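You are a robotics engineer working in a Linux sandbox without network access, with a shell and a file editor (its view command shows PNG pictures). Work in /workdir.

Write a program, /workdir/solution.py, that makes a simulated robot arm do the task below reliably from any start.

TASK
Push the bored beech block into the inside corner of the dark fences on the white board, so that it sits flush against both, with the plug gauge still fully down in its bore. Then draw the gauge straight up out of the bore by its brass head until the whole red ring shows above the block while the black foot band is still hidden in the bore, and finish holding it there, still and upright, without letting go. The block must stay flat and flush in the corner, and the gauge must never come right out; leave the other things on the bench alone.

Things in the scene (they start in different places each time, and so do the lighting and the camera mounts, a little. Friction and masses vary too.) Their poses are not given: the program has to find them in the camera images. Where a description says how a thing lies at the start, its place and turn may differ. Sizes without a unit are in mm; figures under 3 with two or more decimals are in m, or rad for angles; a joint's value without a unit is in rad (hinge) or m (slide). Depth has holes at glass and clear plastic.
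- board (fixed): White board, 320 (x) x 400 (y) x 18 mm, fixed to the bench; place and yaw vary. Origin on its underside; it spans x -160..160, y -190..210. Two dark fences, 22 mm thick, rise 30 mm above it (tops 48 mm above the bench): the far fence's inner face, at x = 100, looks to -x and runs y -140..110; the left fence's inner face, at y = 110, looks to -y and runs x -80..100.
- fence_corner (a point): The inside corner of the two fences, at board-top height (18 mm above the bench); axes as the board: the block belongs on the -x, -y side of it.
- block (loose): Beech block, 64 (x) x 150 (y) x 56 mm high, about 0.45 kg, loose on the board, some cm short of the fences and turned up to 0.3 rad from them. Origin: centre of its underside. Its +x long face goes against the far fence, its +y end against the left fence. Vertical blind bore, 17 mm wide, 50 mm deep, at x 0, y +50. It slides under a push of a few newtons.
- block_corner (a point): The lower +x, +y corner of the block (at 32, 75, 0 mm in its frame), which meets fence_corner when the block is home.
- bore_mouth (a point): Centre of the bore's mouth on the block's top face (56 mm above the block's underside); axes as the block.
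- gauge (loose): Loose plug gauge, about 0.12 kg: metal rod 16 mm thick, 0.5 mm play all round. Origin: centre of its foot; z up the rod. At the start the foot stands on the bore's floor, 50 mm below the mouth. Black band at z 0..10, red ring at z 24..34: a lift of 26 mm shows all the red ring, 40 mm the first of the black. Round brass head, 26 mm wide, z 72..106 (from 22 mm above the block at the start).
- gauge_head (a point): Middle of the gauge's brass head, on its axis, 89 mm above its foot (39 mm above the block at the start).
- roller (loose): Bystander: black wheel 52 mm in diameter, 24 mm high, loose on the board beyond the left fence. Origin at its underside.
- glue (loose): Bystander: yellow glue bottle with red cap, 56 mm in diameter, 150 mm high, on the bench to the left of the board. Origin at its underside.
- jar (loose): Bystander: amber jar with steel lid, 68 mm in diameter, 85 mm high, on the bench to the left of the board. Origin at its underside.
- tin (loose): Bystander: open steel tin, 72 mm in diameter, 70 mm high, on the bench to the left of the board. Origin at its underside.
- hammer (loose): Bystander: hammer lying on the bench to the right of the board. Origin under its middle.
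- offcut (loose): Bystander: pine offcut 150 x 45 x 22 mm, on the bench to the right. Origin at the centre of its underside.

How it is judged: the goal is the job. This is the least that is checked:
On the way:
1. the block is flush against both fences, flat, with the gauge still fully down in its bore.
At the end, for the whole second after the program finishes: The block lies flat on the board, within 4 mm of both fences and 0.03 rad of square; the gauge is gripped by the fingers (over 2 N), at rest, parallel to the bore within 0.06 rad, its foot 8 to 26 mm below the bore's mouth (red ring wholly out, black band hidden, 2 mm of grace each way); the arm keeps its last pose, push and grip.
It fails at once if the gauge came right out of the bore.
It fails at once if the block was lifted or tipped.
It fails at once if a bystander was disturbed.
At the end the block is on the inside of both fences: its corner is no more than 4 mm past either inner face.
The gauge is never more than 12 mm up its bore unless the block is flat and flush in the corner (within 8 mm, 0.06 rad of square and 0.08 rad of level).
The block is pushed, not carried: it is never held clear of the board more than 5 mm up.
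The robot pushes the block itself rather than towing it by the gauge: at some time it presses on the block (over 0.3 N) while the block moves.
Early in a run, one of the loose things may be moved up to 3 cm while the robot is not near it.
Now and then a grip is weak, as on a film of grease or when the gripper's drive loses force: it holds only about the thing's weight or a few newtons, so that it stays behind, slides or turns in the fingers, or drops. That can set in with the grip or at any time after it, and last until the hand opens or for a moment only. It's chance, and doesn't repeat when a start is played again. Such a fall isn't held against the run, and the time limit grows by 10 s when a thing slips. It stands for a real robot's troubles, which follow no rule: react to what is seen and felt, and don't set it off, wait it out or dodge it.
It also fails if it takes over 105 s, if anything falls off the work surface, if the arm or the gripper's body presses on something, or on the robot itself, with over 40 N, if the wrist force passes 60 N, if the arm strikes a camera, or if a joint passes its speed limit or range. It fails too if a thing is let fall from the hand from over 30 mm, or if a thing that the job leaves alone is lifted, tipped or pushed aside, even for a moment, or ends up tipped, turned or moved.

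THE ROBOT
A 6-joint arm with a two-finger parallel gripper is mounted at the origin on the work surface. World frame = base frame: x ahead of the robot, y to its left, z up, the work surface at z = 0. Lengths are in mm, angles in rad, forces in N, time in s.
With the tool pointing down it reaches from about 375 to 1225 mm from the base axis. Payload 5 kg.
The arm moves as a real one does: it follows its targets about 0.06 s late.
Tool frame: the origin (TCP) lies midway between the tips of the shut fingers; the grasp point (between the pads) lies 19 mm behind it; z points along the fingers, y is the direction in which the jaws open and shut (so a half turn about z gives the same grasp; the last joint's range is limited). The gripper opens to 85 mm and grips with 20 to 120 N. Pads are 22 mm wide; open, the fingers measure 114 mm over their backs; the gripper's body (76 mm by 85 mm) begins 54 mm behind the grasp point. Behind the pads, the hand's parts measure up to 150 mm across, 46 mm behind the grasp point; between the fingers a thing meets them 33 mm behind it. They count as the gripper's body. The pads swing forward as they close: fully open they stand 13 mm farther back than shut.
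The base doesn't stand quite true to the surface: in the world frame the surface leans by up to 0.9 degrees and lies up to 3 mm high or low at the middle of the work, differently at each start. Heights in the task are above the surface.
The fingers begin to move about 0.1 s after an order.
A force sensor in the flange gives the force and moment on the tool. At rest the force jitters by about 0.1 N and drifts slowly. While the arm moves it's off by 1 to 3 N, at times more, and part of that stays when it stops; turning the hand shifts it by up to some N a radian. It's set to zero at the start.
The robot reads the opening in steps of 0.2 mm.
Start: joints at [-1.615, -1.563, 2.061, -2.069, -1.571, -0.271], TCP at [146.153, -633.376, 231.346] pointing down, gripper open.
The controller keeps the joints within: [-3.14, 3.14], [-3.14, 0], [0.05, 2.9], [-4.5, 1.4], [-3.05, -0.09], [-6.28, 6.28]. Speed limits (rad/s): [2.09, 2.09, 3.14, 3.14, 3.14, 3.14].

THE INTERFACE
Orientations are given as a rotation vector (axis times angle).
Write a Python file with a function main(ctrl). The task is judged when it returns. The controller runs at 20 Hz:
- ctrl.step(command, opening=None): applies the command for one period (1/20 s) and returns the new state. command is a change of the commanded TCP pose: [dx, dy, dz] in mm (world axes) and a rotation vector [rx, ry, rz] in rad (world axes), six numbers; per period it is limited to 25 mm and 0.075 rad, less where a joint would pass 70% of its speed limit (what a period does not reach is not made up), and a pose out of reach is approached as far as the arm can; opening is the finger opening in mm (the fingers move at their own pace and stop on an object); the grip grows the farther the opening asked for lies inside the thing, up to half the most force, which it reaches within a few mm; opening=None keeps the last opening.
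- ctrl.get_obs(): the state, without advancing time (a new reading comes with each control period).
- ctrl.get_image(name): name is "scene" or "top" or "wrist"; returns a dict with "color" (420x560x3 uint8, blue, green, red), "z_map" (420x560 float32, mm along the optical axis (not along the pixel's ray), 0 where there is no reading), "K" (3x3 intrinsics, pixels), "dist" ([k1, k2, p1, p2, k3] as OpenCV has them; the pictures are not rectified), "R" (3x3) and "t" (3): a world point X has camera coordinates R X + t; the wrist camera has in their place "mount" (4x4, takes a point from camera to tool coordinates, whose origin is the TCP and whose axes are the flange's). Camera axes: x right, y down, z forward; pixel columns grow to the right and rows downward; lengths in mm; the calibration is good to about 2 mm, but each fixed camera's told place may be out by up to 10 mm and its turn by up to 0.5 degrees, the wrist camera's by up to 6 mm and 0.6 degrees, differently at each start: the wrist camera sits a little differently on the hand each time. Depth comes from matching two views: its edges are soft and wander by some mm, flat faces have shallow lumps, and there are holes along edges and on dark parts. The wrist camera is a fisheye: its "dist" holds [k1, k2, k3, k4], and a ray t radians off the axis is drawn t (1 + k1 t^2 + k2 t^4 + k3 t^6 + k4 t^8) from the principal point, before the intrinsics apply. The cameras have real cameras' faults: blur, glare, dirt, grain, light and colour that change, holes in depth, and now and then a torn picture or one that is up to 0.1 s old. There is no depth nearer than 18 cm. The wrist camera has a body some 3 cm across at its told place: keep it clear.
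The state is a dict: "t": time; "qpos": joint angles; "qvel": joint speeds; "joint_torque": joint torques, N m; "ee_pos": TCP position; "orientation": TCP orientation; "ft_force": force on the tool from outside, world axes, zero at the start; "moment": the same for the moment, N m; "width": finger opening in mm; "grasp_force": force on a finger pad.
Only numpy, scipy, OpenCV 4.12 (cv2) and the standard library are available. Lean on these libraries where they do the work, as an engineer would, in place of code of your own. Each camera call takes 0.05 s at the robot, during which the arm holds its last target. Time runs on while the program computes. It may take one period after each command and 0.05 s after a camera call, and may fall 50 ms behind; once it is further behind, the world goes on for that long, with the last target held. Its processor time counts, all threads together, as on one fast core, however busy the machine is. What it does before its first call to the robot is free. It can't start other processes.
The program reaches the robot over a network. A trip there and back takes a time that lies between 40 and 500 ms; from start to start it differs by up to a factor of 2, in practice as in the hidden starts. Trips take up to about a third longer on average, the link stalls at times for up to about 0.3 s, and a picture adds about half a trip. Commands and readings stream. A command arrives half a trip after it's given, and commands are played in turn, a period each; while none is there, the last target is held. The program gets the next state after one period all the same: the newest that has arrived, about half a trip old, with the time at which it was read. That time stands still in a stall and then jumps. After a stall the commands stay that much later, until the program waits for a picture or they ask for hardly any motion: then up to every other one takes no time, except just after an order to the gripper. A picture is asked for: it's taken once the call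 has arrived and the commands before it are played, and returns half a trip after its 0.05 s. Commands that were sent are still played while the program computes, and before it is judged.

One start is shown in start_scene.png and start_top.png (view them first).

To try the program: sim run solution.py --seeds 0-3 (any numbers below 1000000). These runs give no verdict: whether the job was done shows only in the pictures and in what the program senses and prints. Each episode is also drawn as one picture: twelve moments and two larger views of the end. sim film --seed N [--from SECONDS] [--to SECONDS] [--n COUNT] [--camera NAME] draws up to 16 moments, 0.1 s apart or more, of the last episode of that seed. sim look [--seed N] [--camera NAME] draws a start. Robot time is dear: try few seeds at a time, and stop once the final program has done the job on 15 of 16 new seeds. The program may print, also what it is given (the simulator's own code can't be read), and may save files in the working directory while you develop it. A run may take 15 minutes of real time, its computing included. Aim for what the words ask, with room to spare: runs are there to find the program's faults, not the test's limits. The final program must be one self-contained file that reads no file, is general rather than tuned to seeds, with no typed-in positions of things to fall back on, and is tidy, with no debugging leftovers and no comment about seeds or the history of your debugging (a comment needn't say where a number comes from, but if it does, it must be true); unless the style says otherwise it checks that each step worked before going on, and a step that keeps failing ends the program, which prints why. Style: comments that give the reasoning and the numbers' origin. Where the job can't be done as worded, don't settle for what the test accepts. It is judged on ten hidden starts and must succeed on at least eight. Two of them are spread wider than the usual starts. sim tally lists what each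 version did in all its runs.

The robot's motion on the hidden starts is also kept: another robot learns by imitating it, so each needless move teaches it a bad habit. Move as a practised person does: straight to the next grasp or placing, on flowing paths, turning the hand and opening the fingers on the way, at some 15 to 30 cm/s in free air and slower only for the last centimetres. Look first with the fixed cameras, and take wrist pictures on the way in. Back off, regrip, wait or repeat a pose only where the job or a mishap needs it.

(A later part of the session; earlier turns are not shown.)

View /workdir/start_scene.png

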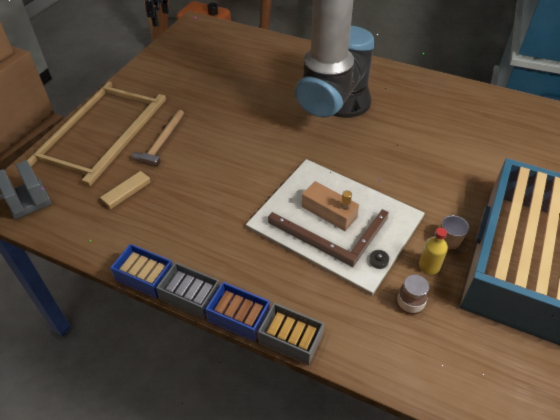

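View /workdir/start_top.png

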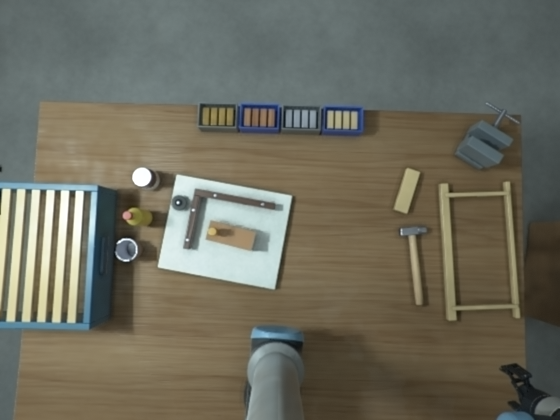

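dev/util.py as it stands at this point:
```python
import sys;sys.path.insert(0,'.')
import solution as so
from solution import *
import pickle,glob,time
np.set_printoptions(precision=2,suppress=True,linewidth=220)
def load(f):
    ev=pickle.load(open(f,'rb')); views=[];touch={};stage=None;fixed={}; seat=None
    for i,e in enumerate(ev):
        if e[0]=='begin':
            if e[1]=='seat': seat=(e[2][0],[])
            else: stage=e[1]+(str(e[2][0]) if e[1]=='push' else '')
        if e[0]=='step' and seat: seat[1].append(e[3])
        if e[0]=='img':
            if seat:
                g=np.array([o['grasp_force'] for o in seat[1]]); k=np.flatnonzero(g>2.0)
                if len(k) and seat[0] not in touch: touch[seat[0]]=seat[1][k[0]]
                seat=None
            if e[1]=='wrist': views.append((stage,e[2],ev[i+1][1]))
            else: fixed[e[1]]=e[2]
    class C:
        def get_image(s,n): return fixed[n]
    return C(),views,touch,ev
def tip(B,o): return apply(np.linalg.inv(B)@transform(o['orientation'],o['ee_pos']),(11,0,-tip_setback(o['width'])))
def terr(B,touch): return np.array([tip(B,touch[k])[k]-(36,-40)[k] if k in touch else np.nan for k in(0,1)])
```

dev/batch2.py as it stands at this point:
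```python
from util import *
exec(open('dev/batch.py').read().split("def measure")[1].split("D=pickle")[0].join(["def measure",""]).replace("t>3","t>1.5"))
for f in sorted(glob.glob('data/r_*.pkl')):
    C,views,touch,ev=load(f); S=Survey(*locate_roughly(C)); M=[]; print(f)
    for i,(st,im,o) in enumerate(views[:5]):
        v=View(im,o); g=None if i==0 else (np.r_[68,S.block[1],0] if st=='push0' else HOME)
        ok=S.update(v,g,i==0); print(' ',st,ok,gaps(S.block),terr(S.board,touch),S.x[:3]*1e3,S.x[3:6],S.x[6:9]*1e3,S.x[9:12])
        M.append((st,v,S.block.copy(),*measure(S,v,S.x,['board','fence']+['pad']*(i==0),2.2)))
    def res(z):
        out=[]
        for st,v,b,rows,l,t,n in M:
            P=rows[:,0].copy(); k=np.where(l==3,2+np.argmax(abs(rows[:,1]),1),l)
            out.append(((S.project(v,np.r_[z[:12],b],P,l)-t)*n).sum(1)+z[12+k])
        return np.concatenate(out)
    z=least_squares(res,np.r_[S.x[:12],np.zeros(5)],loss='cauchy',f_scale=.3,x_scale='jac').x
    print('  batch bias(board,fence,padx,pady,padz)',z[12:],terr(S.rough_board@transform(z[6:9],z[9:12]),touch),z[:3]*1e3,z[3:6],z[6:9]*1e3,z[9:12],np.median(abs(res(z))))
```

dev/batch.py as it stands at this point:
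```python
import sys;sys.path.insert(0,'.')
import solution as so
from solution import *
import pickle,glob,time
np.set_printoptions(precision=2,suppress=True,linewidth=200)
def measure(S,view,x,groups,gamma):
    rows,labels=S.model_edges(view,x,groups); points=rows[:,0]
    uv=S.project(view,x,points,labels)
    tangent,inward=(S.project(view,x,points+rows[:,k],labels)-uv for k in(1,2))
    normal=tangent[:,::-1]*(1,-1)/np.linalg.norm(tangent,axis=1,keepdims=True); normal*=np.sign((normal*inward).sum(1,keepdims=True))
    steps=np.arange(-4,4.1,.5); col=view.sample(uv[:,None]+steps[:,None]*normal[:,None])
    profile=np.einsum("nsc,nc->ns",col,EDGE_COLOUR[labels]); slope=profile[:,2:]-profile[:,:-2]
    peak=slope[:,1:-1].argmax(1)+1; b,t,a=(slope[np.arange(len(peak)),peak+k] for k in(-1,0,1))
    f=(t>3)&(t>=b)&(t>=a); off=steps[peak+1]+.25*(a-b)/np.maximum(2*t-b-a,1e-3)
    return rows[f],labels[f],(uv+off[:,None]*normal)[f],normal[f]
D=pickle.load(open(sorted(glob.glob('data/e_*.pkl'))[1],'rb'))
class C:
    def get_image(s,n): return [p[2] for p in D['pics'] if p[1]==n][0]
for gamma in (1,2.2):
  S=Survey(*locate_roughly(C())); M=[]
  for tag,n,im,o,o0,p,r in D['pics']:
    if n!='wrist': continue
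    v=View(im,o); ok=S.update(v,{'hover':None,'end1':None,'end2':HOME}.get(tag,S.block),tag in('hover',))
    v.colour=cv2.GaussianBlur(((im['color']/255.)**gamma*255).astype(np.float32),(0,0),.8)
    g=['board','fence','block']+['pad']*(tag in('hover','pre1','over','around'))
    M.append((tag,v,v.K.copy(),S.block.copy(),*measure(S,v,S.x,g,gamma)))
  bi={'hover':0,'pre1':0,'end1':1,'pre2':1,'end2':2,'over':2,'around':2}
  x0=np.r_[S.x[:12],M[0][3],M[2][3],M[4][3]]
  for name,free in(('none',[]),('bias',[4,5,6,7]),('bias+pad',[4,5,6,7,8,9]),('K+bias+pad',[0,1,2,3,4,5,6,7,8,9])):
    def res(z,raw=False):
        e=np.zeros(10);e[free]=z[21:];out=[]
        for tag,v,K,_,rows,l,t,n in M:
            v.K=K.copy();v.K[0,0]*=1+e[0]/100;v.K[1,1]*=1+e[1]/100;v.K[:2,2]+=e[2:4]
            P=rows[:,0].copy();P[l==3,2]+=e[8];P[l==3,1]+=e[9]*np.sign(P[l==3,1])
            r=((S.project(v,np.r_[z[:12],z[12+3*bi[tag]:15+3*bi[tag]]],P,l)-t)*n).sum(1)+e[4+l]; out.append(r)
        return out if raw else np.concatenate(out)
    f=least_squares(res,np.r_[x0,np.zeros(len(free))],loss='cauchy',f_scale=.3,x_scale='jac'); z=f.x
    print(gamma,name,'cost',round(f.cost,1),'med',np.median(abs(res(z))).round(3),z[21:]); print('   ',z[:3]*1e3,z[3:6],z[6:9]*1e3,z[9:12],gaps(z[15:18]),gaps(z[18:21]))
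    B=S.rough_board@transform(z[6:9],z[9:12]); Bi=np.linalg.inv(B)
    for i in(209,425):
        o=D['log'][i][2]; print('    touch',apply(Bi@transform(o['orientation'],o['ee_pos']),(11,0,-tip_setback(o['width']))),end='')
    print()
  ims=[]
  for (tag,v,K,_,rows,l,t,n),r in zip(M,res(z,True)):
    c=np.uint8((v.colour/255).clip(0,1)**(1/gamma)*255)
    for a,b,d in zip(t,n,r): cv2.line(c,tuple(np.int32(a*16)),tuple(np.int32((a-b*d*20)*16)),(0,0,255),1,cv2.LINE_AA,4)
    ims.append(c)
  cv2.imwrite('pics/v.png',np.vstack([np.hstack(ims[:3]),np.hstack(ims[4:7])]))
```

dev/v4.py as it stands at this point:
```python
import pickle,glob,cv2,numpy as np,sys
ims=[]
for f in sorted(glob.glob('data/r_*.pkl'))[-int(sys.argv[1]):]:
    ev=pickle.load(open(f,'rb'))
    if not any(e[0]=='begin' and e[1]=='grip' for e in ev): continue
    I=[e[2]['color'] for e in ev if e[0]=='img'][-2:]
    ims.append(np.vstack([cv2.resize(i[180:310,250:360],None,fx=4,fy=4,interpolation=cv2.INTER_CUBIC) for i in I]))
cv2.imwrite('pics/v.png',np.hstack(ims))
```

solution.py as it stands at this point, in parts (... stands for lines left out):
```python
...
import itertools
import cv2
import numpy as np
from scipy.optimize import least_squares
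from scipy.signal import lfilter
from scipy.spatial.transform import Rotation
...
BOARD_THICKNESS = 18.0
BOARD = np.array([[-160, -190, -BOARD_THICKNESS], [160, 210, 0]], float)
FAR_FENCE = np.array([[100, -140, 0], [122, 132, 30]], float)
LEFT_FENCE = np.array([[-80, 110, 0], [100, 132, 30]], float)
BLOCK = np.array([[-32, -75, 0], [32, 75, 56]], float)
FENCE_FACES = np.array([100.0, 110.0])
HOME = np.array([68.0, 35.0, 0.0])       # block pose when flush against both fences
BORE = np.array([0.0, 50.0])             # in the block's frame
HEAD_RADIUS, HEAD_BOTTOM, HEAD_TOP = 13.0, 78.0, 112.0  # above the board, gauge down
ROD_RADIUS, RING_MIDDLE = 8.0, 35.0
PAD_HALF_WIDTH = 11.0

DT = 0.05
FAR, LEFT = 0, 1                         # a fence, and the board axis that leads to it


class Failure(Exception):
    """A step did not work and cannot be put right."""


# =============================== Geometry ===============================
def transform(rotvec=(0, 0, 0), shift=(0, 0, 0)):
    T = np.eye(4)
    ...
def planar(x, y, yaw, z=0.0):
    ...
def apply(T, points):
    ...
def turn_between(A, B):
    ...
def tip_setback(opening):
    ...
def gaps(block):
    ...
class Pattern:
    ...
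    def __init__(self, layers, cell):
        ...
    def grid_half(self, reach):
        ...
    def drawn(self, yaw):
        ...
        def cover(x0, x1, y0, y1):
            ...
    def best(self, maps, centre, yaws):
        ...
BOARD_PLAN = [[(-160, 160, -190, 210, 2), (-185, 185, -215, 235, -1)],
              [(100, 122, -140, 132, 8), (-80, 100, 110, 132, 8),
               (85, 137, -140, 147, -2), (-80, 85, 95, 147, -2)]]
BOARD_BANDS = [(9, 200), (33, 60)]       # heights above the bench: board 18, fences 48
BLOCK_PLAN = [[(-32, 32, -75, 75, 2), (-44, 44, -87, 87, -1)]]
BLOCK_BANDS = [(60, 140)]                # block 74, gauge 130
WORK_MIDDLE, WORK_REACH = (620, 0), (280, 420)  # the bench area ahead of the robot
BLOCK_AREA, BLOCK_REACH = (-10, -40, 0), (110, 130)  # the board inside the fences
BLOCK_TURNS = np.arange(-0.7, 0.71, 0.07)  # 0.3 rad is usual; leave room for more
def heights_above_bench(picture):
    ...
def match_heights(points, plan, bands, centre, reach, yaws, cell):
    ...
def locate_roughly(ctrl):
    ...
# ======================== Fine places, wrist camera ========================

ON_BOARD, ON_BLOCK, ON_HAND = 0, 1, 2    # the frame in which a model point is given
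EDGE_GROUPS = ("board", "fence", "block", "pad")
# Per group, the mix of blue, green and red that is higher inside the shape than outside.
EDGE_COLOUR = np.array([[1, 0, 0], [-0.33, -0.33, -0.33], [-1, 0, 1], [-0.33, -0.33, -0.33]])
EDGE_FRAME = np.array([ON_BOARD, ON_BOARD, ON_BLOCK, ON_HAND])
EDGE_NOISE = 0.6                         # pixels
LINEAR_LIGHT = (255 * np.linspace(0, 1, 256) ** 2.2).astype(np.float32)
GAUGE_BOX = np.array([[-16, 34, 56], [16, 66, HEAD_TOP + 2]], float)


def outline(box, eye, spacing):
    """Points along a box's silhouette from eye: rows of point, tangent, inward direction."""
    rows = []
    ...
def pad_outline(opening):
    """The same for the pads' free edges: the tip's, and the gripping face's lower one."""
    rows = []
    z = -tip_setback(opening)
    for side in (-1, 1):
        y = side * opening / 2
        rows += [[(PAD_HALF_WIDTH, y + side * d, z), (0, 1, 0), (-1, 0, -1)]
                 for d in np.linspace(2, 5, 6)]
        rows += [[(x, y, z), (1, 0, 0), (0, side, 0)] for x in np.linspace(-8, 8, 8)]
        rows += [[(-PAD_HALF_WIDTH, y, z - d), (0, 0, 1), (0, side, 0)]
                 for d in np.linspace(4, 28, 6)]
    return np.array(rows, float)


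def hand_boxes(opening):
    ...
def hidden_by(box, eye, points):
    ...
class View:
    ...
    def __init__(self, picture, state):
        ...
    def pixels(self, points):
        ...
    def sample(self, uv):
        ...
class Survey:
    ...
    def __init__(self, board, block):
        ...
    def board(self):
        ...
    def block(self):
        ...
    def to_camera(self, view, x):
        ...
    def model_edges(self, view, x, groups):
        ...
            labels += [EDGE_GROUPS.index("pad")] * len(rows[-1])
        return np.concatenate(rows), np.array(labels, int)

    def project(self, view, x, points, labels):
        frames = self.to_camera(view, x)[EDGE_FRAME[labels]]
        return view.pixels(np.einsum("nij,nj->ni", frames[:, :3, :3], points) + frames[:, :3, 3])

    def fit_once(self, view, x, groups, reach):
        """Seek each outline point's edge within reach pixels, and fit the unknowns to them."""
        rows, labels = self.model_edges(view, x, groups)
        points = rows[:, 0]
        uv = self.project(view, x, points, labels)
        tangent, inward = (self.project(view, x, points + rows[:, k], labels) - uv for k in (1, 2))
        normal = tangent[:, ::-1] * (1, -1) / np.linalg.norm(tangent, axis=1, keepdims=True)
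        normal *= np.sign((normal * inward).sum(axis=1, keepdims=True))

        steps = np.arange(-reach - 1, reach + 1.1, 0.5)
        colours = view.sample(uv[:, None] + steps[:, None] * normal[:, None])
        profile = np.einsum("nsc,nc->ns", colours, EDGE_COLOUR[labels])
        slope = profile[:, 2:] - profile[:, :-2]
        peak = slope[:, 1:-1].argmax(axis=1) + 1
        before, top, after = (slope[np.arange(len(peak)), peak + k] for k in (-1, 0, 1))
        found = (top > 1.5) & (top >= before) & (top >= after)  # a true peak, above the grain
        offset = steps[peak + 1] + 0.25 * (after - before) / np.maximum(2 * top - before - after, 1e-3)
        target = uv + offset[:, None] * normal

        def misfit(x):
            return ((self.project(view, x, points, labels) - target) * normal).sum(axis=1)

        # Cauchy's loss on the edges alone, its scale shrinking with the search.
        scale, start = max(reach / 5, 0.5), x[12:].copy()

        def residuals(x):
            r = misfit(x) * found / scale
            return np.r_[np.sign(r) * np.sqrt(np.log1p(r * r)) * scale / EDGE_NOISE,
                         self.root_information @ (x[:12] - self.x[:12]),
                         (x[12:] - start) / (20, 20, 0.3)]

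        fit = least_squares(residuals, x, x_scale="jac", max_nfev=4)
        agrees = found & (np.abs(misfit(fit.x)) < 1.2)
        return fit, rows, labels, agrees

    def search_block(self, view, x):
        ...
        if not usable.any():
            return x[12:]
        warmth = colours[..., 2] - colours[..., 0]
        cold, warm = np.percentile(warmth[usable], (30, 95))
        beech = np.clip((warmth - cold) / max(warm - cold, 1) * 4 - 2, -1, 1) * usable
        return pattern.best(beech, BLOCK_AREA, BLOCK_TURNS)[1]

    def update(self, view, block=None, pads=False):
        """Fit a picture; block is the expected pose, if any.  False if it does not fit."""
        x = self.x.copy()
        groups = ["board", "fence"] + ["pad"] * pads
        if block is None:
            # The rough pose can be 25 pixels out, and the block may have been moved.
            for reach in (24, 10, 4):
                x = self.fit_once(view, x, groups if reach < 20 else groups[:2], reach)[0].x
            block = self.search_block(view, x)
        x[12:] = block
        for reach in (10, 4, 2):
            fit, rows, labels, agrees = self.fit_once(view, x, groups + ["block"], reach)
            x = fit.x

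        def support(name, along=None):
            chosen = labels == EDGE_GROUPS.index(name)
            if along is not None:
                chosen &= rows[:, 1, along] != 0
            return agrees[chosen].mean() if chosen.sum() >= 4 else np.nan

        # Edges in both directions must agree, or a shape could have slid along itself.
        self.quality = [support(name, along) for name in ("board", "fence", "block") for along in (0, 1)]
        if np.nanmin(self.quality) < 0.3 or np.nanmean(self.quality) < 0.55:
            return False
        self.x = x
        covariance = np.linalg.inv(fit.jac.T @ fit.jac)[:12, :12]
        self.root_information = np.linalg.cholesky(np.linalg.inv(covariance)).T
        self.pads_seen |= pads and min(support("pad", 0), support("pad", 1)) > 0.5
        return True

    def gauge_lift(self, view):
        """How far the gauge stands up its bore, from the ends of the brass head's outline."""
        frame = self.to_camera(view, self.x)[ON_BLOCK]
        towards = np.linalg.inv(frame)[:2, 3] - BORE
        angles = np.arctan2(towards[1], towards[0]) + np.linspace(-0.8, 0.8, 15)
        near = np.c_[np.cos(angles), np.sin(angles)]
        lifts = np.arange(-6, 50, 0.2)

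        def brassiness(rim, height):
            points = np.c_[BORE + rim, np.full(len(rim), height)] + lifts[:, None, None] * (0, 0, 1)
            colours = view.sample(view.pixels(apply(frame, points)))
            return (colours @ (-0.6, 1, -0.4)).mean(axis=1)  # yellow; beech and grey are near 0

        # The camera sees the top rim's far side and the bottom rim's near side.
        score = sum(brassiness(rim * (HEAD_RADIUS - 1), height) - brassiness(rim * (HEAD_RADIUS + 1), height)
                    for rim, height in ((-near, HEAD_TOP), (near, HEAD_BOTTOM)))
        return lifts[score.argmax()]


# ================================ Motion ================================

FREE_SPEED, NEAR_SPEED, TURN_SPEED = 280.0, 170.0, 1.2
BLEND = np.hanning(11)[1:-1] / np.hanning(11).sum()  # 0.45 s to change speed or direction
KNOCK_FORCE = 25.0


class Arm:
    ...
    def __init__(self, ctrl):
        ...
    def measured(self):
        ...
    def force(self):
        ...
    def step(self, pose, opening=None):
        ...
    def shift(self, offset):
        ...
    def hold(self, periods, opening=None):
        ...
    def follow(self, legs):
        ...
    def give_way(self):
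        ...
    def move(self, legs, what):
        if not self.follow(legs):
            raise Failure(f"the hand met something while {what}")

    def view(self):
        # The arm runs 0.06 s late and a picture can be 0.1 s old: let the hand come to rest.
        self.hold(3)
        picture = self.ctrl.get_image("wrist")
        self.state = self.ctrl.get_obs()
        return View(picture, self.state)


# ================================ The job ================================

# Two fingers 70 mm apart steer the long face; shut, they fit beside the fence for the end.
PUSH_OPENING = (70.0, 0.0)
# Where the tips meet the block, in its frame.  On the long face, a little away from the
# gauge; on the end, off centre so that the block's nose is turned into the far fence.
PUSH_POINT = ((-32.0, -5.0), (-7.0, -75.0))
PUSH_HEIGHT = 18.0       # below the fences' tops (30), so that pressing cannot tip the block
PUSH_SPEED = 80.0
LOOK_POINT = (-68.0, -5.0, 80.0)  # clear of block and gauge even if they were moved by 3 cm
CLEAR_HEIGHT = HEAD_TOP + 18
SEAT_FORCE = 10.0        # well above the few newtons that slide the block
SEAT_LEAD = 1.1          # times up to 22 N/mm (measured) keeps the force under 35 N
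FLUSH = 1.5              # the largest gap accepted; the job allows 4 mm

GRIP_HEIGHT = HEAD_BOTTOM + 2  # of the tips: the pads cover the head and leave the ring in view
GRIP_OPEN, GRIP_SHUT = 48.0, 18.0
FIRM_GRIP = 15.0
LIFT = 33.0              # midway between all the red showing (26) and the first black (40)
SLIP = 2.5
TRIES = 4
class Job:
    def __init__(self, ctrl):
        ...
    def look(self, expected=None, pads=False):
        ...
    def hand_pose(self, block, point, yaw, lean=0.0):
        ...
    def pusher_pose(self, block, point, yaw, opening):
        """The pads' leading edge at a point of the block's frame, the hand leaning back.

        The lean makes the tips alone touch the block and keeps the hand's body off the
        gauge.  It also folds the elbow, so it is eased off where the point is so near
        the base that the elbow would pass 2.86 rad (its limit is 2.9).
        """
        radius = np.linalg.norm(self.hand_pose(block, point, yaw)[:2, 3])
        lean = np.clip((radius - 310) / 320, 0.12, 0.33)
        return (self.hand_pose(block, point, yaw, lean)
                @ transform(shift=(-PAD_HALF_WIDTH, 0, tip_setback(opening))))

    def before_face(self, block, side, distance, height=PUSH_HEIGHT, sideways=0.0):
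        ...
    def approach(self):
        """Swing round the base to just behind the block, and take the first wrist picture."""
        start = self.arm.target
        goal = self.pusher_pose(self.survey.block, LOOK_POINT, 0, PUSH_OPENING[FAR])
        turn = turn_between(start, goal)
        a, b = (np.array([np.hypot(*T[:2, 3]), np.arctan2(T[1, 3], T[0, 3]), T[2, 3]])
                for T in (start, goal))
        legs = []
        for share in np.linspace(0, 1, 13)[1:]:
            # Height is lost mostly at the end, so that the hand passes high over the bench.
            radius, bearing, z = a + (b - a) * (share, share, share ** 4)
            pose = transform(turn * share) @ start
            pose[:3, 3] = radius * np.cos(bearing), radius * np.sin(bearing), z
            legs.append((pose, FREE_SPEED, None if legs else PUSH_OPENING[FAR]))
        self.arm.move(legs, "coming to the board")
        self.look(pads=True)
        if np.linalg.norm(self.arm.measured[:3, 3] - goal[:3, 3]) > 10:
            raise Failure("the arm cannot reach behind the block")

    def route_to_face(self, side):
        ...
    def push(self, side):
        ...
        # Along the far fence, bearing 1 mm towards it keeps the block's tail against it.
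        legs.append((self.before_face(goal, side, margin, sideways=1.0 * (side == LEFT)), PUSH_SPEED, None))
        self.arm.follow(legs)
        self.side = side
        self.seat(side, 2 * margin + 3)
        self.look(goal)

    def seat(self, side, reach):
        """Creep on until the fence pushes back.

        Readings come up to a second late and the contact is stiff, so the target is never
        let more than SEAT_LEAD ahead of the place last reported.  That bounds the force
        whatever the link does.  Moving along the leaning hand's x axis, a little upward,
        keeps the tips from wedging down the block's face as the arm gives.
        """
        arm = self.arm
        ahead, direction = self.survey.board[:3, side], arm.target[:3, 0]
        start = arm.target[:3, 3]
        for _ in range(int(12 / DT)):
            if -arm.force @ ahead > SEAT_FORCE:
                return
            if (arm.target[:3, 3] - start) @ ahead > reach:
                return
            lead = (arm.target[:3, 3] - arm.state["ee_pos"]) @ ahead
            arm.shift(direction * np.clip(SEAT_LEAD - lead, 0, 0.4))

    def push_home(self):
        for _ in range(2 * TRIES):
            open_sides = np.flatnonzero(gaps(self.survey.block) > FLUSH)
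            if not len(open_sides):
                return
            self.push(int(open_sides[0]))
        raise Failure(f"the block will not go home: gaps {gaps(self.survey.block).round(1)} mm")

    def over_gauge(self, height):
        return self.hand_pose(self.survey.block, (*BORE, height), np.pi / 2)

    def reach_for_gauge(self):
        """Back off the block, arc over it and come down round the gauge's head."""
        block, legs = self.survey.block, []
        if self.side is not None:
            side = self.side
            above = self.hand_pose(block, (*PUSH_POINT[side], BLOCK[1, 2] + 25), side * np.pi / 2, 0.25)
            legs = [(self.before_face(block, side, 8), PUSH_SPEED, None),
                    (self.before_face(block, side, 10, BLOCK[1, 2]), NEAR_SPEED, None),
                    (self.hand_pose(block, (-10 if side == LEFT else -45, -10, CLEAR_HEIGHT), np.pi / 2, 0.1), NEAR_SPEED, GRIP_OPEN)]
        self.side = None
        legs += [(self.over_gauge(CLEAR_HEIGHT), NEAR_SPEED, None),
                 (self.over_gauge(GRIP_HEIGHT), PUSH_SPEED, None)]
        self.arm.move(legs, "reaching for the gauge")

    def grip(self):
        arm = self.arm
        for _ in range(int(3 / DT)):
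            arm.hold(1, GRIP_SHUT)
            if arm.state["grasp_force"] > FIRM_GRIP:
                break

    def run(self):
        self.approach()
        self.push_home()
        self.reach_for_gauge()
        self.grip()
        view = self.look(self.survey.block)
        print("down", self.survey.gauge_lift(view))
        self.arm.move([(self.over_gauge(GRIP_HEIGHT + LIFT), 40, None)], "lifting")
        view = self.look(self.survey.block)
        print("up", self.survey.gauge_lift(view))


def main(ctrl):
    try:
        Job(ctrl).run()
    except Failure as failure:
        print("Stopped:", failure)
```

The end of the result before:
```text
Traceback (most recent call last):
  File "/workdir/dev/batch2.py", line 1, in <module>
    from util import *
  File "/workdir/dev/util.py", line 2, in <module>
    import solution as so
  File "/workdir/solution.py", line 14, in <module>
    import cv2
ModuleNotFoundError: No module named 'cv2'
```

```bash
cd /workdir; python3 dev/batch2.py
```

```text
data/r_1799224442380.pkl
  approach True [56.09 69.7 ] [-1.44  1.13] [ 5.15 -0.14  4.17] [-2.51 -2.84  2.54] [ 0.27 11.99 -0.54] [4.02 3.41 2.93]
  push0 True [ 0.13 66.37] [-0.7   1.51] [-0.8   1.44  4.73] [-2.71 -3.71  2.83] [ 0.69 17.18 -1.19] [3.19 3.07 2.71]
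  push1 True [ 1.24 -0.69] [0.24 1.38] [0.19 3.75 4.16] [-2.8  -2.77  4.51] [-3.37 12.93 -1.11] [2.31 3.11 0.62]
  grip True [0.48 1.34] [0.2  1.52] [0.21 3.31 5.05] [-2.68 -2.84  4.27] [-2.81 12.94 -2.13] [2.39 3.05 0.87]
  grip True [0.69 1.35] [0.2  1.53] [0.4  3.15 5.12] [-2.64 -2.81  4.2 ] [-2.7  12.74 -2.25] [2.4  3.05 0.94]
  batch bias(board,fence,padx,pady,padz) [ 0.39  0.52 -0.3   2.03 -0.07] [1.17 1.98] [3.44 0.58 8.36] [-2.4  -1.19  3.84] [ 1.74 11.66 -5.39] [1.57 2.9  2.19] 0.1951029392776561
data/r_1799224443718.pkl
  approach True [108.18  92.02] [-1.07   nan] [-0.13  1.15 -0.97] [-2.54  2.59 -2.63] [8.69 1.49 1.51] [ 2.92 -3.53 -0.25]
  push0 True [-0.4  82.01] [-0.4  nan] [-2.37  0.39 -4.66] [-2.5   2.34 -2.56] [9.51 2.21 4.7 ] [ 2.08 -2.97 -0.11]
  push1 True [-0.06  6.66] [0.48  nan] [-2.01  1.94 -5.15] [-2.43  3.06 -1.01] [ 6.68 -0.32  5.06] [ 1.23 -2.99 -1.9 ]
  push1 True [0.05 6.68] [0.76  nan] [-1.92  1.09 -5.13] [-2.21  3.29 -0.56] [ 6.88 -1.59  4.99] [ 0.97 -2.87 -2.43]
  push1 True [0.03 6.49] [0.86  nan] [-1.86  0.87 -5.37] [-2.16  3.38 -0.4 ] [ 6.76 -2.21  5.27] [ 0.88 -2.78 -2.66]
  batch bias(board,fence,padx,pady,padz) [0.46 0.5  0.1  2.15 0.12] [1.23  nan] [-0.67  3.7  -5.51] [-3.18  4.39 -2.72] [ 8.84 -3.7   6.47] [ 0.47 -3.11  0.2 ] 0.1613675720787417
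data/r_1799224448954.pkl
  approach True [78.15 87.09] [-0.62  0.69] [ 2.1  -0.52  2.53] [-0.85  0.92 -4.25] [-5.43  9.93  6.57] [7.01 0.37 1.3 ]
  push0 True [-0.24 80.  ] [-0.23  0.86] [3.9  1.08 3.1 ] [-1.05  1.18 -4.28] [-7.95  7.82  5.57] [6.72 0.22 1.68]
  push1 True [ 0.04 -0.03] [0.74 0.6 ] [3.67 1.41 2.45] [-0.89  1.89 -2.42] [-9.5   5.46  6.21] [ 5.75  0.38 -0.38]
  grip True [1.31 0.83] [0.47 1.3 ] [3.68 0.5  5.15] [-0.52  1.61 -4.03] [-7.29  6.31  3.91] [ 6.13 -0.11  1.31]
  grip True [-0.28  3.99] [0.46 1.33] [3.56 0.16 5.57] [-0.43  1.58 -4.11] [-7.25  6.41  3.24] [ 6.18 -0.1   1.37]
  batch bias(board,fence,padx,pady,padz) [ 0.    0.   -0.    0.91 -0.07] [0.46 1.33] [3.56 0.16 5.57] [-0.43  1.58 -4.11] [-7.25  6.41  3.24] [ 6.18 -0.1   1.37] 0.2807466408658067
data/r_1799224465958.pkl
  approach True [100.22  84.89] [-0.45  1.19] [-0.46  1.26  3.83] [-1.17 -2.47  1.05] [  3.94 -12.03   1.6 ] [-1.11  4.45 -4.84]
  push0 True [-0.29 77.9 ] [-0.32  0.79] [3.95 0.89 1.99] [-1.16 -1.77  0.92] [  2.31 -16.49   2.52] [-1.21  4.75 -4.1 ]
  push1 True [-0.29 -0.08] [0.81 0.78] [3.19 3.64 1.2 ] [-1.31 -0.98  2.93] [ -0.71 -16.61   3.93] [-2.37  4.6  -6.22]
  grip True [-0.17  1.62] [0.69 1.22] [3.27 3.54 2.68] [-1.18 -1.12  2.32] [  0.14 -16.42   2.34] [-2.19  4.29 -5.59]
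  grip True [1.6  0.44] [0.68 1.28] [3.33 3.3  2.92] [-1.11 -1.12  2.23] [  0.35 -16.53   1.97] [-2.16  4.26 -5.51]
  batch bias(board,fence,padx,pady,padz) [ 0.    0.   -0.    0.84 -0.  ] [0.68 1.28] [3.33 3.3  2.92] [-1.11 -1.12  2.23] [  0.35 -16.53   1.97] [-2.16  4.26 -5.51] 0.267669581593561
```

```bash
cd /workdir; cat > dev/batch3.py <<'E'
from util import *
from scipy.sparse import lil_matrix
exec(open('dev/batch.py').read().split("def measure")[1].split("D=pickle")[0].join(["def measure",""]).replace("t>3","t>1.5"))
R=[]
for f in sorted(glob.glob('data/r_*.pkl'))[:10]:
    C,views,touch,ev=load(f); S=Survey(*locate_roughly(C)); M=[]
    for i,(st,im,o) in enumerate(views[:5]):
        v=View(im,o); g=None if i==0 else (np.r_[68,S.block[1],0] if st=='push0' else HOME)
        ok=S.update(v,g,i==0)
        M.append((st,v,v.K.copy(),S.block.copy(),*measure(S,v,S.x,['board','fence']+['pad']*(i==0),2.2)))
    R.append((S,M,touch))
names='board fence padbias dz dxf dxb dy f cx cy'.split()
def one(S,M,x,e,raw=False):
    out=[]
    for st,v,K,b,rows,l,t,n in M:
        v.K=K.copy();v.K[0,0]*=1+e[7]/100;v.K[1,1]*=1+e[7]/100;v.K[:2,2]+=e[8:10]
        P=rows[:,0].copy(); p=l==3
        P[p,2]+=e[3]; P[p&(P[:,0]>10),0]+=e[4]; P[p&(P[:,0]<-10),0]+=e[5]; P[p,1]+=e[6]*np.sign(P[p,1])
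        out.append(((S.project(v,np.r_[x,b],P,l)-t)*n).sum(1)+e[np.minimum(l,2)])
    r=np.concatenate(out)
    if raw: return out
    r=r/.4
    return np.r_[np.sign(r)*np.sqrt(np.log1p(r*r))*.5,x[:6]/np.r_[[.005]*3,[3]*3],x[6:8]/.009,(x[11])/3]
for free in ([0,1],[0,1,3],[0,1,4],[0,1,3,4,5,6],[0,1,3,4,5,6,7,8,9]):
    def res(z):
        e=np.zeros(10);e[free]=z[:len(free)];X=z[len(free):].reshape(-1,12)
        return np.concatenate([one(S,M,x,e) for (S,M,_),x in zip(R,X)])
    z0=np.r_[np.full(len(free),.1),np.concatenate([S.x[:12] for S,_,_ in R])]
    f=least_squares(res,z0,method='lm',max_nfev=2500); z=f.x
    print('cost',f.cost,dict(zip([names[i] for i in free],z[:len(free)].round(2).tolist())))
    for (S,M,touch),x in zip(R,z[len(free):].reshape(-1,12)):
        print('   ',terr(S.rough_board@transform(x[6:9],x[9:12]),touch),x[:3]*1e3,x[3:6],x[6:9]*1e3,x[9:12])
E
time python3 dev/batch3.py
```

```text
cost 195.961058140351 {'board': 0.37, 'fence': 0.5}
    [1.13 1.75] [3.15 1.08 6.87] [-2.6  -1.27  3.24] [ 1.09 11.36 -3.91] [1.57 3.02 2.72]
    [1.06  nan] [-0.85  2.87 -5.55] [-2.95  4.2  -1.93] [ 8.55 -2.71  6.51] [ 0.61 -2.98 -0.65]
    [0.85 1.75] [ 4.08 -0.66  7.64] [-0.53  2.54 -4.35] [-4.16  7.83  1.01] [ 5.87 -0.31  2.17]
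    [1.07 1.48] [4.18 2.41 4.2 ] [-1.32  0.01  1.2 ] [  3.38 -14.24   0.74] [-2.56  4.19 -3.95]
cost 188.83718012950484 {'board': 0.35, 'fence': 0.49, 'dz': -3.67}
    [1.19 1.61] [3.2  1.32 6.63] [-2.75 -1.19  2.53] [ 0.75 11.22 -3.63] [1.51 3.14 3.36]
    [1.12  nan] [-0.78  3.05 -4.68] [-3.03  4.27 -3.12] [ 8.53 -2.81  5.72] [ 0.6  -2.96  0.49]
    [0.99 1.57] [ 4.36 -0.52  7.37] [-0.68  2.77 -5.41] [-4.42  7.42  1.28] [ 5.73 -0.15  3.16]
    [1.1  1.29] [3.87 2.66 4.01] [-1.44 -0.02  0.37] [  2.83 -14.29   1.  ] [-2.61  4.35 -3.19]
cost 177.13819921810594 {'board': 0.37, 'fence': 0.5, 'dxf': -2.04}
    [1.18 1.75] [3.31 0.99 6.85] [-2.6  -1.19  3.09] [ 1.2  11.25 -3.9 ] [1.53 3.03 2.87]
    [1.17  nan] [-0.34  2.7  -4.39] [-2.95  4.42 -2.31] [ 9.05 -2.92  5.31] [ 0.57 -3.03 -0.23]
    [1.   1.72] [ 4.58 -0.88  7.68] [-0.54  2.82 -4.87] [-3.89  7.45  0.9 ] [ 5.74 -0.27  2.7 ]
    [1.09 1.49] [4.22 2.38 4.31] [-1.31  0.04  1.15] [  3.42 -14.28   0.62] [-2.58  4.19 -3.9 ]
cost 176.47029554896318 {'board': 0.37, 'fence': 0.5, 'dz': -0.98, 'dxf': -1.3, 'dxb': 1.14, 'dy': -0.38}
    [1.06 1.76] [3.06 0.31 6.19] [-2.33 -1.33  3.34] [ 1.23 11.69 -3.57] [1.63 2.99 2.63]
    [1.03  nan] [-0.56  2.17 -5.41] [-2.71  4.26 -2.02] [ 8.96 -2.49  6.09] [ 0.66 -3.02 -0.52]
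    [0.87 1.73] [ 4.37 -1.48  6.95] [-0.29  2.67 -4.58] [-3.85  7.85  1.32] [ 5.84 -0.3   2.42]
    [0.97 1.48] [4.02 1.76 3.62] [-1.06 -0.1   1.38] [  3.41 -13.82   0.97] [-2.47  4.18 -4.12]
cost 169.04663579204737 {'board': 0.56, 'fence': 0.53, 'dz': 0.09, 'dxf': -2.1, 'dxb': 0.2, 'dy': -0.1, 'f': 0.66, 'cx': -0.13, 'cy': 0.28}
    [1.04 1.82] [ 3.68 -0.43  5.96] [-2.48 -0.84  2.26] [ 2.07 10.56 -2.89] [1.64 2.9  2.13]
    [ 1. nan] [ 0.46  0.83 -5.03] [-2.77  4.85 -3.16] [ 9.2  -2.68  6.27] [ 0.7  -3.06 -0.89]
    [0.86 1.76] [ 5.   -2.47  6.96] [-0.41  3.21 -5.75] [-3.42  7.02  1.84] [ 5.83 -0.37  1.99]
    [0.95 1.55] [4.5  0.67 3.71] [-1.16  0.39  0.27] [  3.88 -14.73   1.5 ] [-2.46  4.09 -4.62]

real	0m11.728s
user	0m13.965s
sys	0m0.122s
```

```bash
cd /workdir; python3 - <<'E'
s=open('solution.py').read()
def rep(a,b):
    global s
    assert s.count(a)==1,(s.count(a),a)
    s=s.replace(a,b)
rep("PAD_HALF_WIDTH = 11.0\n","""PAD_HALF_WIDTH = 11.0
# The pads' tips are eased.  From fits to pictures and from touch: their leading edge is
# seen 9 mm from the tool's axis, and the leaning hand pushes as if it were at 10 mm.
TIP_EDGE_SEEN, TIP_EDGE_FELT = 9.0, 10.0
""")
rep("rows += [[(PAD_HALF_WIDTH, y + side * d, z)","rows += [[(TIP_EDGE_SEEN, y + side * d, z)")
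rep("np.linspace(-8, 8, 8)","np.linspace(-8, 6, 8)")
rep("shift=(-PAD_HALF_WIDTH, 0,","shift=(-TIP_EDGE_FELT, 0,")
rep("EDGE_NOISE = 0.6                         # pixels\n","""EDGE_INSET = np.array([0.37, 0.5, 0.2, 0.0])  # pixels; outlines show a little inside the true size
EDGE_NOISE = 0.6                         # pixels
""")
rep("target = uv + offset[:, None] * normal","target = uv + (offset - EDGE_INSET[labels])[:, None] * normal")
rep("def fit_once(self, view, x, groups, reach):","def fit_once(self, view, x, groups, reach, block_spread=ANYWHERE):")
rep("(x[12:] - start) / (20, 20, 0.3)]","(x[12:] - start) / block_spread]")
rep("LINEAR_LIGHT = (","ANYWHERE = (20, 20, 0.3)                 # prior spreads of the block's pose\nNOT_TURNED = (3, 3, 0.001)\nLINEAR_LIGHT = (")
rep("def update(self, view, block=None, pads=False):","def update(self, view, block=None, pads=False, block_spread=ANYWHERE):")
rep('''groups + ["block"], reach)''','''groups + ["block"], reach, block_spread)''')
a=s.index("    def gauge_lift");b=s.index("# ================================ Motion")
s=s[:a]+'''    def gauge_lift(self, view, parts=False):
        """How far the gauge stands up its bore, from its brass head and its red ring."""
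        frame = self.to_camera(view, self.x)[ON_BLOCK]
        towards = np.linalg.inv(frame)[:2, 3] - BORE
        angles = np.arctan2(towards[1], towards[0]) + np.linspace(-0.7, 0.7, 15)
        near = np.c_[np.cos(angles), np.sin(angles)]
        lifts = np.arange(-6, 50, 0.2)

        def tint(mix, radius, height):
            """Mean tint, whatever the brightness, along an arc of the gauge at every lift."""
            arc = np.c_[BORE + radius * near, np.full(len(near), height)]
            colours = view.sample(view.pixels(apply(frame, arc + lifts[:, None, None] * (0, 0, 1))))
            return (colours @ mix / (colours.sum(axis=-1) + 10)).mean(axis=1)

        # The head's outline ends at the top rim's far side and the bottom rim's near side.
        yellow = np.array([-0.6, 1, -0.4])  # near 0 for beech, steel and the black hand
        head = sum(tint(yellow, side * (HEAD_RADIUS - 1), z) - tint(yellow, side * (HEAD_RADIUS + 1), z)
                   for side, z in ((-1, HEAD_TOP), (1, HEAD_BOTTOM)))
        # The ring is redder than the bare rod just above and below it, once it is out.
        red = np.array([0, -1, 1])
        above, middle, below = (tint(red, ROD_RADIUS, RING_MIDDLE + z) for z in (8, 0, -8))
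        ring = (middle - np.maximum(above, below)) * (lifts > 21)
        if parts: return lifts, head, ring
        return lifts[(head + 0.2 * ring).argmax()]


'''+s[b:]
rep('''        # The arm runs 0.06 s late and a picture can be 0.1 s old: let the hand come to rest.
        self.hold(3)
        picture = self.ctrl.get_image("wrist")
        self.state = self.ctrl.get_obs()
        return View(picture, self.state)
''','''        picture = self.ctrl.get_image("wrist")
        self.state = self.ctrl.get_obs()
        for _ in range(20):              # a reading from while the arm still moved is stale
            if np.abs(self.state["qvel"]).max() < 0.03:
                break
            self.hold(1)
        return View(picture, self.state)
''')
rep('''            raise Failure(f"the hand met something while {what}")
''','''            raise Failure(f"the hand met something while {what}")

    def come_to_rest(self):
        self.hold(3)                     # the arm runs 0.06 s late, a picture up to 0.1 s
''')
rep('''        self.look(pads=True)
''','''        self.arm.come_to_rest()
        self.look(pads=True)
''')
a=s.index("    def seat(self");b=s.index("def main(ctrl)")
s=s[:a]+'''    def seat(self, side, reach):
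        """Creep on until the fence pushes back.

        Readings come up to a second late and the contact is stiff, so the target is never
        let more than SEAT_LEAD ahead of the place last reported.  That bounds the force
        whatever the link does.  Moving along the leaning hand's x axis, a little upward,
        keeps the tips from wedging down the block's face as the arm gives.
        """
        arm = self.arm
        ahead, direction = self.survey.board[:3, side], arm.target[:3, 0]
        forces, places = [], []
        while True:
            forces.append(-arm.force @ ahead)
            places.append(arm.target[:3, 3] @ ahead)
            # The sensor's zero wanders by up to 10 N as the hand turns, so the fence is
            # known by a rise over the first readings, taken while the block still slid.
            felt = forces[-1] - np.median(forces[:7]) > SEAT_FORCE
            stuck = len(places) > 30 and places[-1] - places[-30] < 0.3
            if felt or stuck or places[-1] - places[0] > reach:
                return
            lead = places[-1] - arm.state["ee_pos"] @ ahead
            arm.shift(direction * np.clip(SEAT_LEAD - lead, 0, 0.4))

    def push_home(self):
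        for pushes in itertools.count():
            open_sides = np.flatnonzero(gaps(self.survey.block) > FLUSH)
            if not len(open_sides):
                break
            if pushes == 6:
                raise Failure(f"the block will not go home: gaps {gaps(self.survey.block).round(1)} mm")
            self.push(int(open_sides[0]))
        # Against both fences, the block's place is known better than any picture shows it.
        self.survey.block[:] = HOME

    def over_gauge(self, height):
        return self.hand_pose(HOME, (*BORE, height), np.pi / 2)

    def reach_for_gauge(self):
        """Back off the block, arc over it and come down round the gauge's head."""
        side, legs = self.side, []
        if side is not None:
            waypoint = ((-50, 0, CLEAR_HEIGHT), (-4, -15, CLEAR_HEIGHT - 6))[side]
            legs = [(self.before_face(HOME, side, 10, PUSH_HEIGHT + 2), PUSH_SPEED, None),
                    (self.before_face(HOME, side, 12, BLOCK[1, 2] + 16), NEAR_SPEED, GRIP_OPEN),
                    (self.hand_pose(HOME, waypoint, np.pi / 2, 0.12), NEAR_SPEED, None)]
        self.side = None
        legs += [(self.over_gauge(CLEAR_HEIGHT), NEAR_SPEED, None if legs else GRIP_OPEN),
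                 (self.over_gauge(GRIP_HEIGHT), PUSH_SPEED, None)]
        self.arm.move(legs, "reaching for the gauge")

    def work_fingers(self, opening, done):
        """Order an opening and wait until done(width); returns the last force before that."""
        for _ in range(int(3 / DT)):
            force = self.arm.force
            self.arm.hold(1, opening)
            if done(self.arm.state["width"]):
                return force
        raise Failure("the fingers do not move")

    def grip_is_firm(self):
        state = self.arm.state
        return state["grasp_force"] > FIRM_GRIP and abs(state["width"] - 2 * HEAD_RADIUS) < 3

    def grip(self):
        """Close on the head and let the hand settle on the bore's axis.  True if it holds."""
        arm = self.arm
        zero = self.work_fingers(GRIP_SHUT, lambda width: width < 2 * HEAD_RADIUS + 6)
        for period in range(12):
            arm.hold(1)
            if period and self.grip_is_firm():
                break
        # A side load would make the rod bind and lift the block.  The arm gives under
        # it, so moving the target to where the hand has been pushed lets it die away.
        for _ in range(int(3 / DT)):
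            if np.linalg.norm((arm.force - zero)[:2]) < SIDE_LOAD:
                break
            arm.shift(np.clip(arm.state["ee_pos"] - arm.target[:3, 3], -0.2, 0.2) * (1, 1, 0))
        return self.grip_is_firm()

    def along_bore(self, distance):
        return transform(shift=self.survey.board[:3, 2] * distance) @ self.arm.target

    def watch_gauge(self):
        """The gauge's lift, and whether it is at rest: the same in two pictures running."""
        lift = None
        for _ in range(TRIES):
            view = self.arm.view()
            before, lift = lift, self.survey.gauge_lift(view)
            if before is None:
                first = view
            elif abs(lift - before) < 0.7:
                return lift, True, first
        return lift, False, first

    def draw(self):
        """Raise the gripped gauge; returns its lift and what went wrong, if anything."""
        self.arm.move([(self.along_bore(LIFT), LIFT_SPEED, None)], "drawing the gauge")
        self.arm.come_to_rest()
        lift = before = None
        for _ in range(TRIES):
            view = self.arm.view()
            if lift is None:
                # Little of the block shows past the hand: enough for its place, not its turn.
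                self.survey.update(view, HOME, block_spread=NOT_TURNED)
                gap = gaps(self.survey.block).max()
                if gap < STILL_HOME:
                    self.survey.block[:] = HOME
            before, lift = lift, self.survey.gauge_lift(view)
            if before is not None and abs(lift - before) < CREEP:
                break
        else:
            return lift, "the gauge keeps sliding in the fingers"
        if gap >= STILL_HOME:
            return lift, f"the block has moved {gap:.1f} mm out of the corner"
        if abs(lift - LIFT) > SLIP:
            return lift, f"the gauge slipped and stands {lift:.0f} mm up"
        if not self.grip_is_firm():
            return lift, "the grip has gone weak"
        return lift, None

    def release(self, lift):
        """Let the gauge down and open the hand.

        It is let go 8 mm short of the bore's floor, since driving it into the floor
        with a sound grip would pass the wrist's force limit.
        """
        if lift > 10:
            self.arm.move([(self.along_bore(8 - lift), LIFT_SPEED, None)], "lowering the gauge")
        self.work_fingers(GRIP_OPEN, lambda width: width > 2 * HEAD_RADIUS + 6)

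    def run(self):
        self.approach()
        self.push_home()
        self.reach_for_gauge()
        for tries_left in reversed(range(GRIP_TRIES)):
            lift, trouble = self.draw() if self.grip() else (0, "the grip is weak")
            if trouble is None:
                print(f"Done: the block is home and the gauge is held {lift:.0f} mm up its bore.")
                return
            if not tries_left:
                raise Failure(trouble)
            print(f"Trying again: {trouble}.")
            self.release(lift)
            if gaps(self.survey.block).max() > FLUSH:
                self.arm.move([(self.over_gauge(CLEAR_HEIGHT), PUSH_SPEED, None)], "leaving the gauge")
                self.arm.come_to_rest()
                self.push_home()
                self.reach_for_gauge()
            else:
                self.arm.move([(self.over_gauge(GRIP_HEIGHT), PUSH_SPEED, None)], "reaching for the gauge")


'''+s[b:]
a=s.index("    def watch_gauge");b=s.index("    def draw(self)")
s=s[:a]+s[b:]
a=s.index("SEAT_FORCE =");b=s.index("class Job")
s=s[:a]+'''SEAT_FORCE = 6.0         # over the sliding force, whose reading is off by up to 3 N
SEAT_LEAD = 1.5          # the arm gives about 1 mm per 10 N here (measured), so some 15 N
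FLUSH = 2.0              # the largest gap accepted; pictures are good to 1 mm, the job allows 4
STILL_HOME = 3.5         # the same for the poorer view past the gripping hand

GRIP_HEIGHT = HEAD_BOTTOM + 2  # of the tips: the pads cover the head and leave the ring in view
GRIP_OPEN, GRIP_SHUT = 48.0, 18.0  # 11 mm clear of the head each side; far enough in for 60 N
FIRM_GRIP = 35.0         # a sound grip reads about 59 N
SIDE_LOAD = 3.0          # about what slides the block
LIFT = 33.0              # midway between all the red showing (26) and the first black (40)
LIFT_SPEED = 45.0
SLIP = 3.5               # half the room on either side of LIFT
CREEP = 0.7              # between two pictures of a gauge at rest
TRIES, GRIP_TRIES = 4, 6


'''+s[b:]
rep("CLEAR_HEIGHT = HEAD_TOP + 18","CLEAR_HEIGHT = HEAD_TOP + 14")
open('solution.py','w').write(s)
E
cat > dev/seq.py <<'E'
from util import *
n=int(sys.argv[1]) if len(sys.argv)>1 else 99
for f in sorted(glob.glob('data/r_*.pkl'))[-n:]:
    C,views,touch,ev=load(f); S=Survey(*locate_roughly(C)); print(f)
    for i,(st,im,o) in enumerate(views[:6]):
        v=View(im,o); g=None if i==0 else (np.r_[68,S.block[1],0] if st=='push0' else HOME)
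        ok=S.update(v,g,i==0,ANYWHERE if st[:4] in('push','appr') else NOT_TURNED); print(' ',st,ok,'q',np.array(S.quality),'gaps',gaps(S.block),'touch',terr(S.board,touch)-1,S.x[3:6],S.x[6:9]*1e3,S.x[9:12],end=' ')
        if st[:4] not in('push','appr'):
            S.block[:]=HOME; L,h,r=S.gauge_lift(v,True); print('| z %.1f head %.1f (%.2f) ring %.1f (%.2f) all %.1f'%(apply(np.linalg.inv(S.board),o['ee_pos'])[2],L[h.argmax()],h.max(),L[r.argmax()],r.max(),S.gauge_lift(v)),end='')
        print()
E
python3 dev/seq.py
```

```text
data/r_1799224442380.pkl
  approach True q [0.93 1.   0.93 0.8  0.95 0.82] gaps [56.04 68.58] touch [-0.2   0.95] [-2.74 -1.04  2.96] [ 3.08 11.95 -0.49] [1.79 2.63 3.43] 
  push0 True q [0.89 1.   0.81 1.   0.94 0.97] gaps [ 0.2  65.37] touch [0.17 1.12] [-2.85 -1.7   3.18] [ 3.95 17.27  0.61] [1.27 2.41 3.27] 
  push1 True q [0.83 1.   0.74 1.   1.   1.  ] gaps [0.59 0.19] touch [0.18 0.56] [-3.17 -1.16  3.09] [-0.48 10.44  0.68] [1.38 2.89 2.79] 
  grip True q [ 1.  1.  1.  1. nan  1.] gaps [0.02 0.74] touch [0.15 0.76] [-2.77 -1.22  3.06] [ 0.95 11.24 -2.9 ] [1.52 2.94 2.88] | z 77.4 head 30.8 (0.07) ring 43.4 (0.06) all 38.4
  grip True q [1.   1.   0.89 1.    nan 1.  ] gaps [0.43 1.18] touch [0.14 0.77] [-2.64 -1.25  3.15] [ 1.23 11.75 -3.81] [1.56 3.   2.81] | z 110.6 head 10.8 (0.12) ring 35.4 (0.45) all 10.8
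data/r_1799224443718.pkl
  approach True q [0.96 1.   0.96 0.91 0.82 0.45] gaps [107.98  91.34] touch [0.24  nan] [-2.72  4.21 -2.22] [10.77  0.36  2.5 ] [ 0.59 -3.69  0.26] 
  push0 True q [0.86 1.   0.74 1.   1.   0.91] gaps [-0.38 81.19] touch [0.32  nan] [-2.84  4.25 -2.16] [10.39  1.32  5.13] [ 0.35 -3.43  0.31] 
  push1 True q [0.72 1.   0.42 1.   0.9  0.93] gaps [-0.55  7.46] touch [0.29  nan] [-2.7   4.48 -2.28] [ 9.56 -2.76  4.44] [ 0.5  -3.15  0.17] 
  push1 True q [0.72 1.   0.45 1.   1.   0.99] gaps [0.02 7.39] touch [0.31  nan] [-2.7   4.53 -2.21] [ 9.34 -3.36  4.68] [ 0.48 -3.11 -0.01] 
  push1 True q [0.72 1.   0.44 1.   1.   0.99] gaps [0.18 7.02] touch [0.29  nan] [-2.73  4.53 -2.21] [ 9.17 -3.58  4.94] [ 0.49 -3.08 -0.08] 
  push1 True q [0.72 1.   0.5  1.   1.   0.97] gaps [0.25 6.21] touch [0.28  nan] [-2.75  4.53 -2.21] [ 9.08 -3.65  5.07] [ 0.49 -3.06 -0.12] 
data/r_1799224448954.pkl
  approach True q [0.94 1.   0.93 1.   0.73 0.86] gaps [78.44 86.18] touch [0.16 0.22] [-1.04  2.46 -4.59] [-2.72 10.19  7.79] [ 5.19 -0.19  2.49] 
  push0 True q [0.89 1.   0.82 1.   0.94 0.99] gaps [ 0.06 79.21] touch [0.26 0.44] [-1.31  2.91 -4.65] [-6.14  7.99  6.87] [ 5.18 -0.42  2.86] 
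  push1 True q [0.78 1.   0.77 1.   1.   1.  ] gaps [-0.18  0.3 ] touch [0.23 0.15] [-1.1   3.09 -4.81] [-6.42  4.27  6.06] [ 5.31 -0.08  2.73] 
  grip True q [1.  1.  0.8 1.  nan 1. ] gaps [-0.68  0.65] touch [0.18 0.5 ] [-0.69  3.01 -5.1 ] [-4.83  5.22  2.43] [ 5.52 -0.16  3.1 ] | z 76.0 head -1.0 (0.08) ring 39.8 (0.05) all -1.0
  grip True q [1.   1.   0.79 1.    nan 1.  ] gaps [-0.67  2.27] touch [0.18 0.59] [-0.5   2.98 -5.07] [-4.22  5.73  1.11] [ 5.59 -0.16  3.09] | z 110.1 head 16.8 (0.10) ring 40.6 (0.42) all 40.6
data/r_1799224465958.pkl
  approach True q [0.96 1.   0.95 0.86 0.76 0.89] gaps [100.32  83.81] touch [0.5  0.57] [-1.36 -0.82  1.37] [  6.96 -12.3    3.7 ] [-3.16  3.99 -4.32] 
  push0 True q [0.89 1.   0.78 1.   1.   1.  ] gaps [-0.21 76.99] touch [0.31 0.42] [-1.46  0.03  1.21] [  4.38 -16.78   4.31] [-2.92  4.05 -3.68] 
  push1 True q [0.78 1.   0.74 1.   1.   1.  ] gaps [-0.58  0.35] touch [0.39 0.19] [-1.71  0.22  1.34] [  2.1  -18.09   5.16] [-3.02  4.18 -3.94] 
  grip True q [1.   1.   0.68 1.    nan 1.  ] gaps [-0.72  0.19] touch [0.38 0.42] [-1.44  0.17  1.24] [  2.97 -17.39   2.24] [-2.88  4.15 -3.78] | z 77.0 head 33.2 (0.09) ring 42.6 (0.04) all 33.2
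  grip True q [1.   1.   0.64 1.    nan 1.  ] gaps [-0.36  0.09] touch [0.38 0.46] [-1.29  0.15  1.27] [  3.23 -17.05   1.07] [-2.83  4.19 -3.8 ] | z 110.3 head 35.0 (0.07) ring 42.6 (0.02) all -1.0
```

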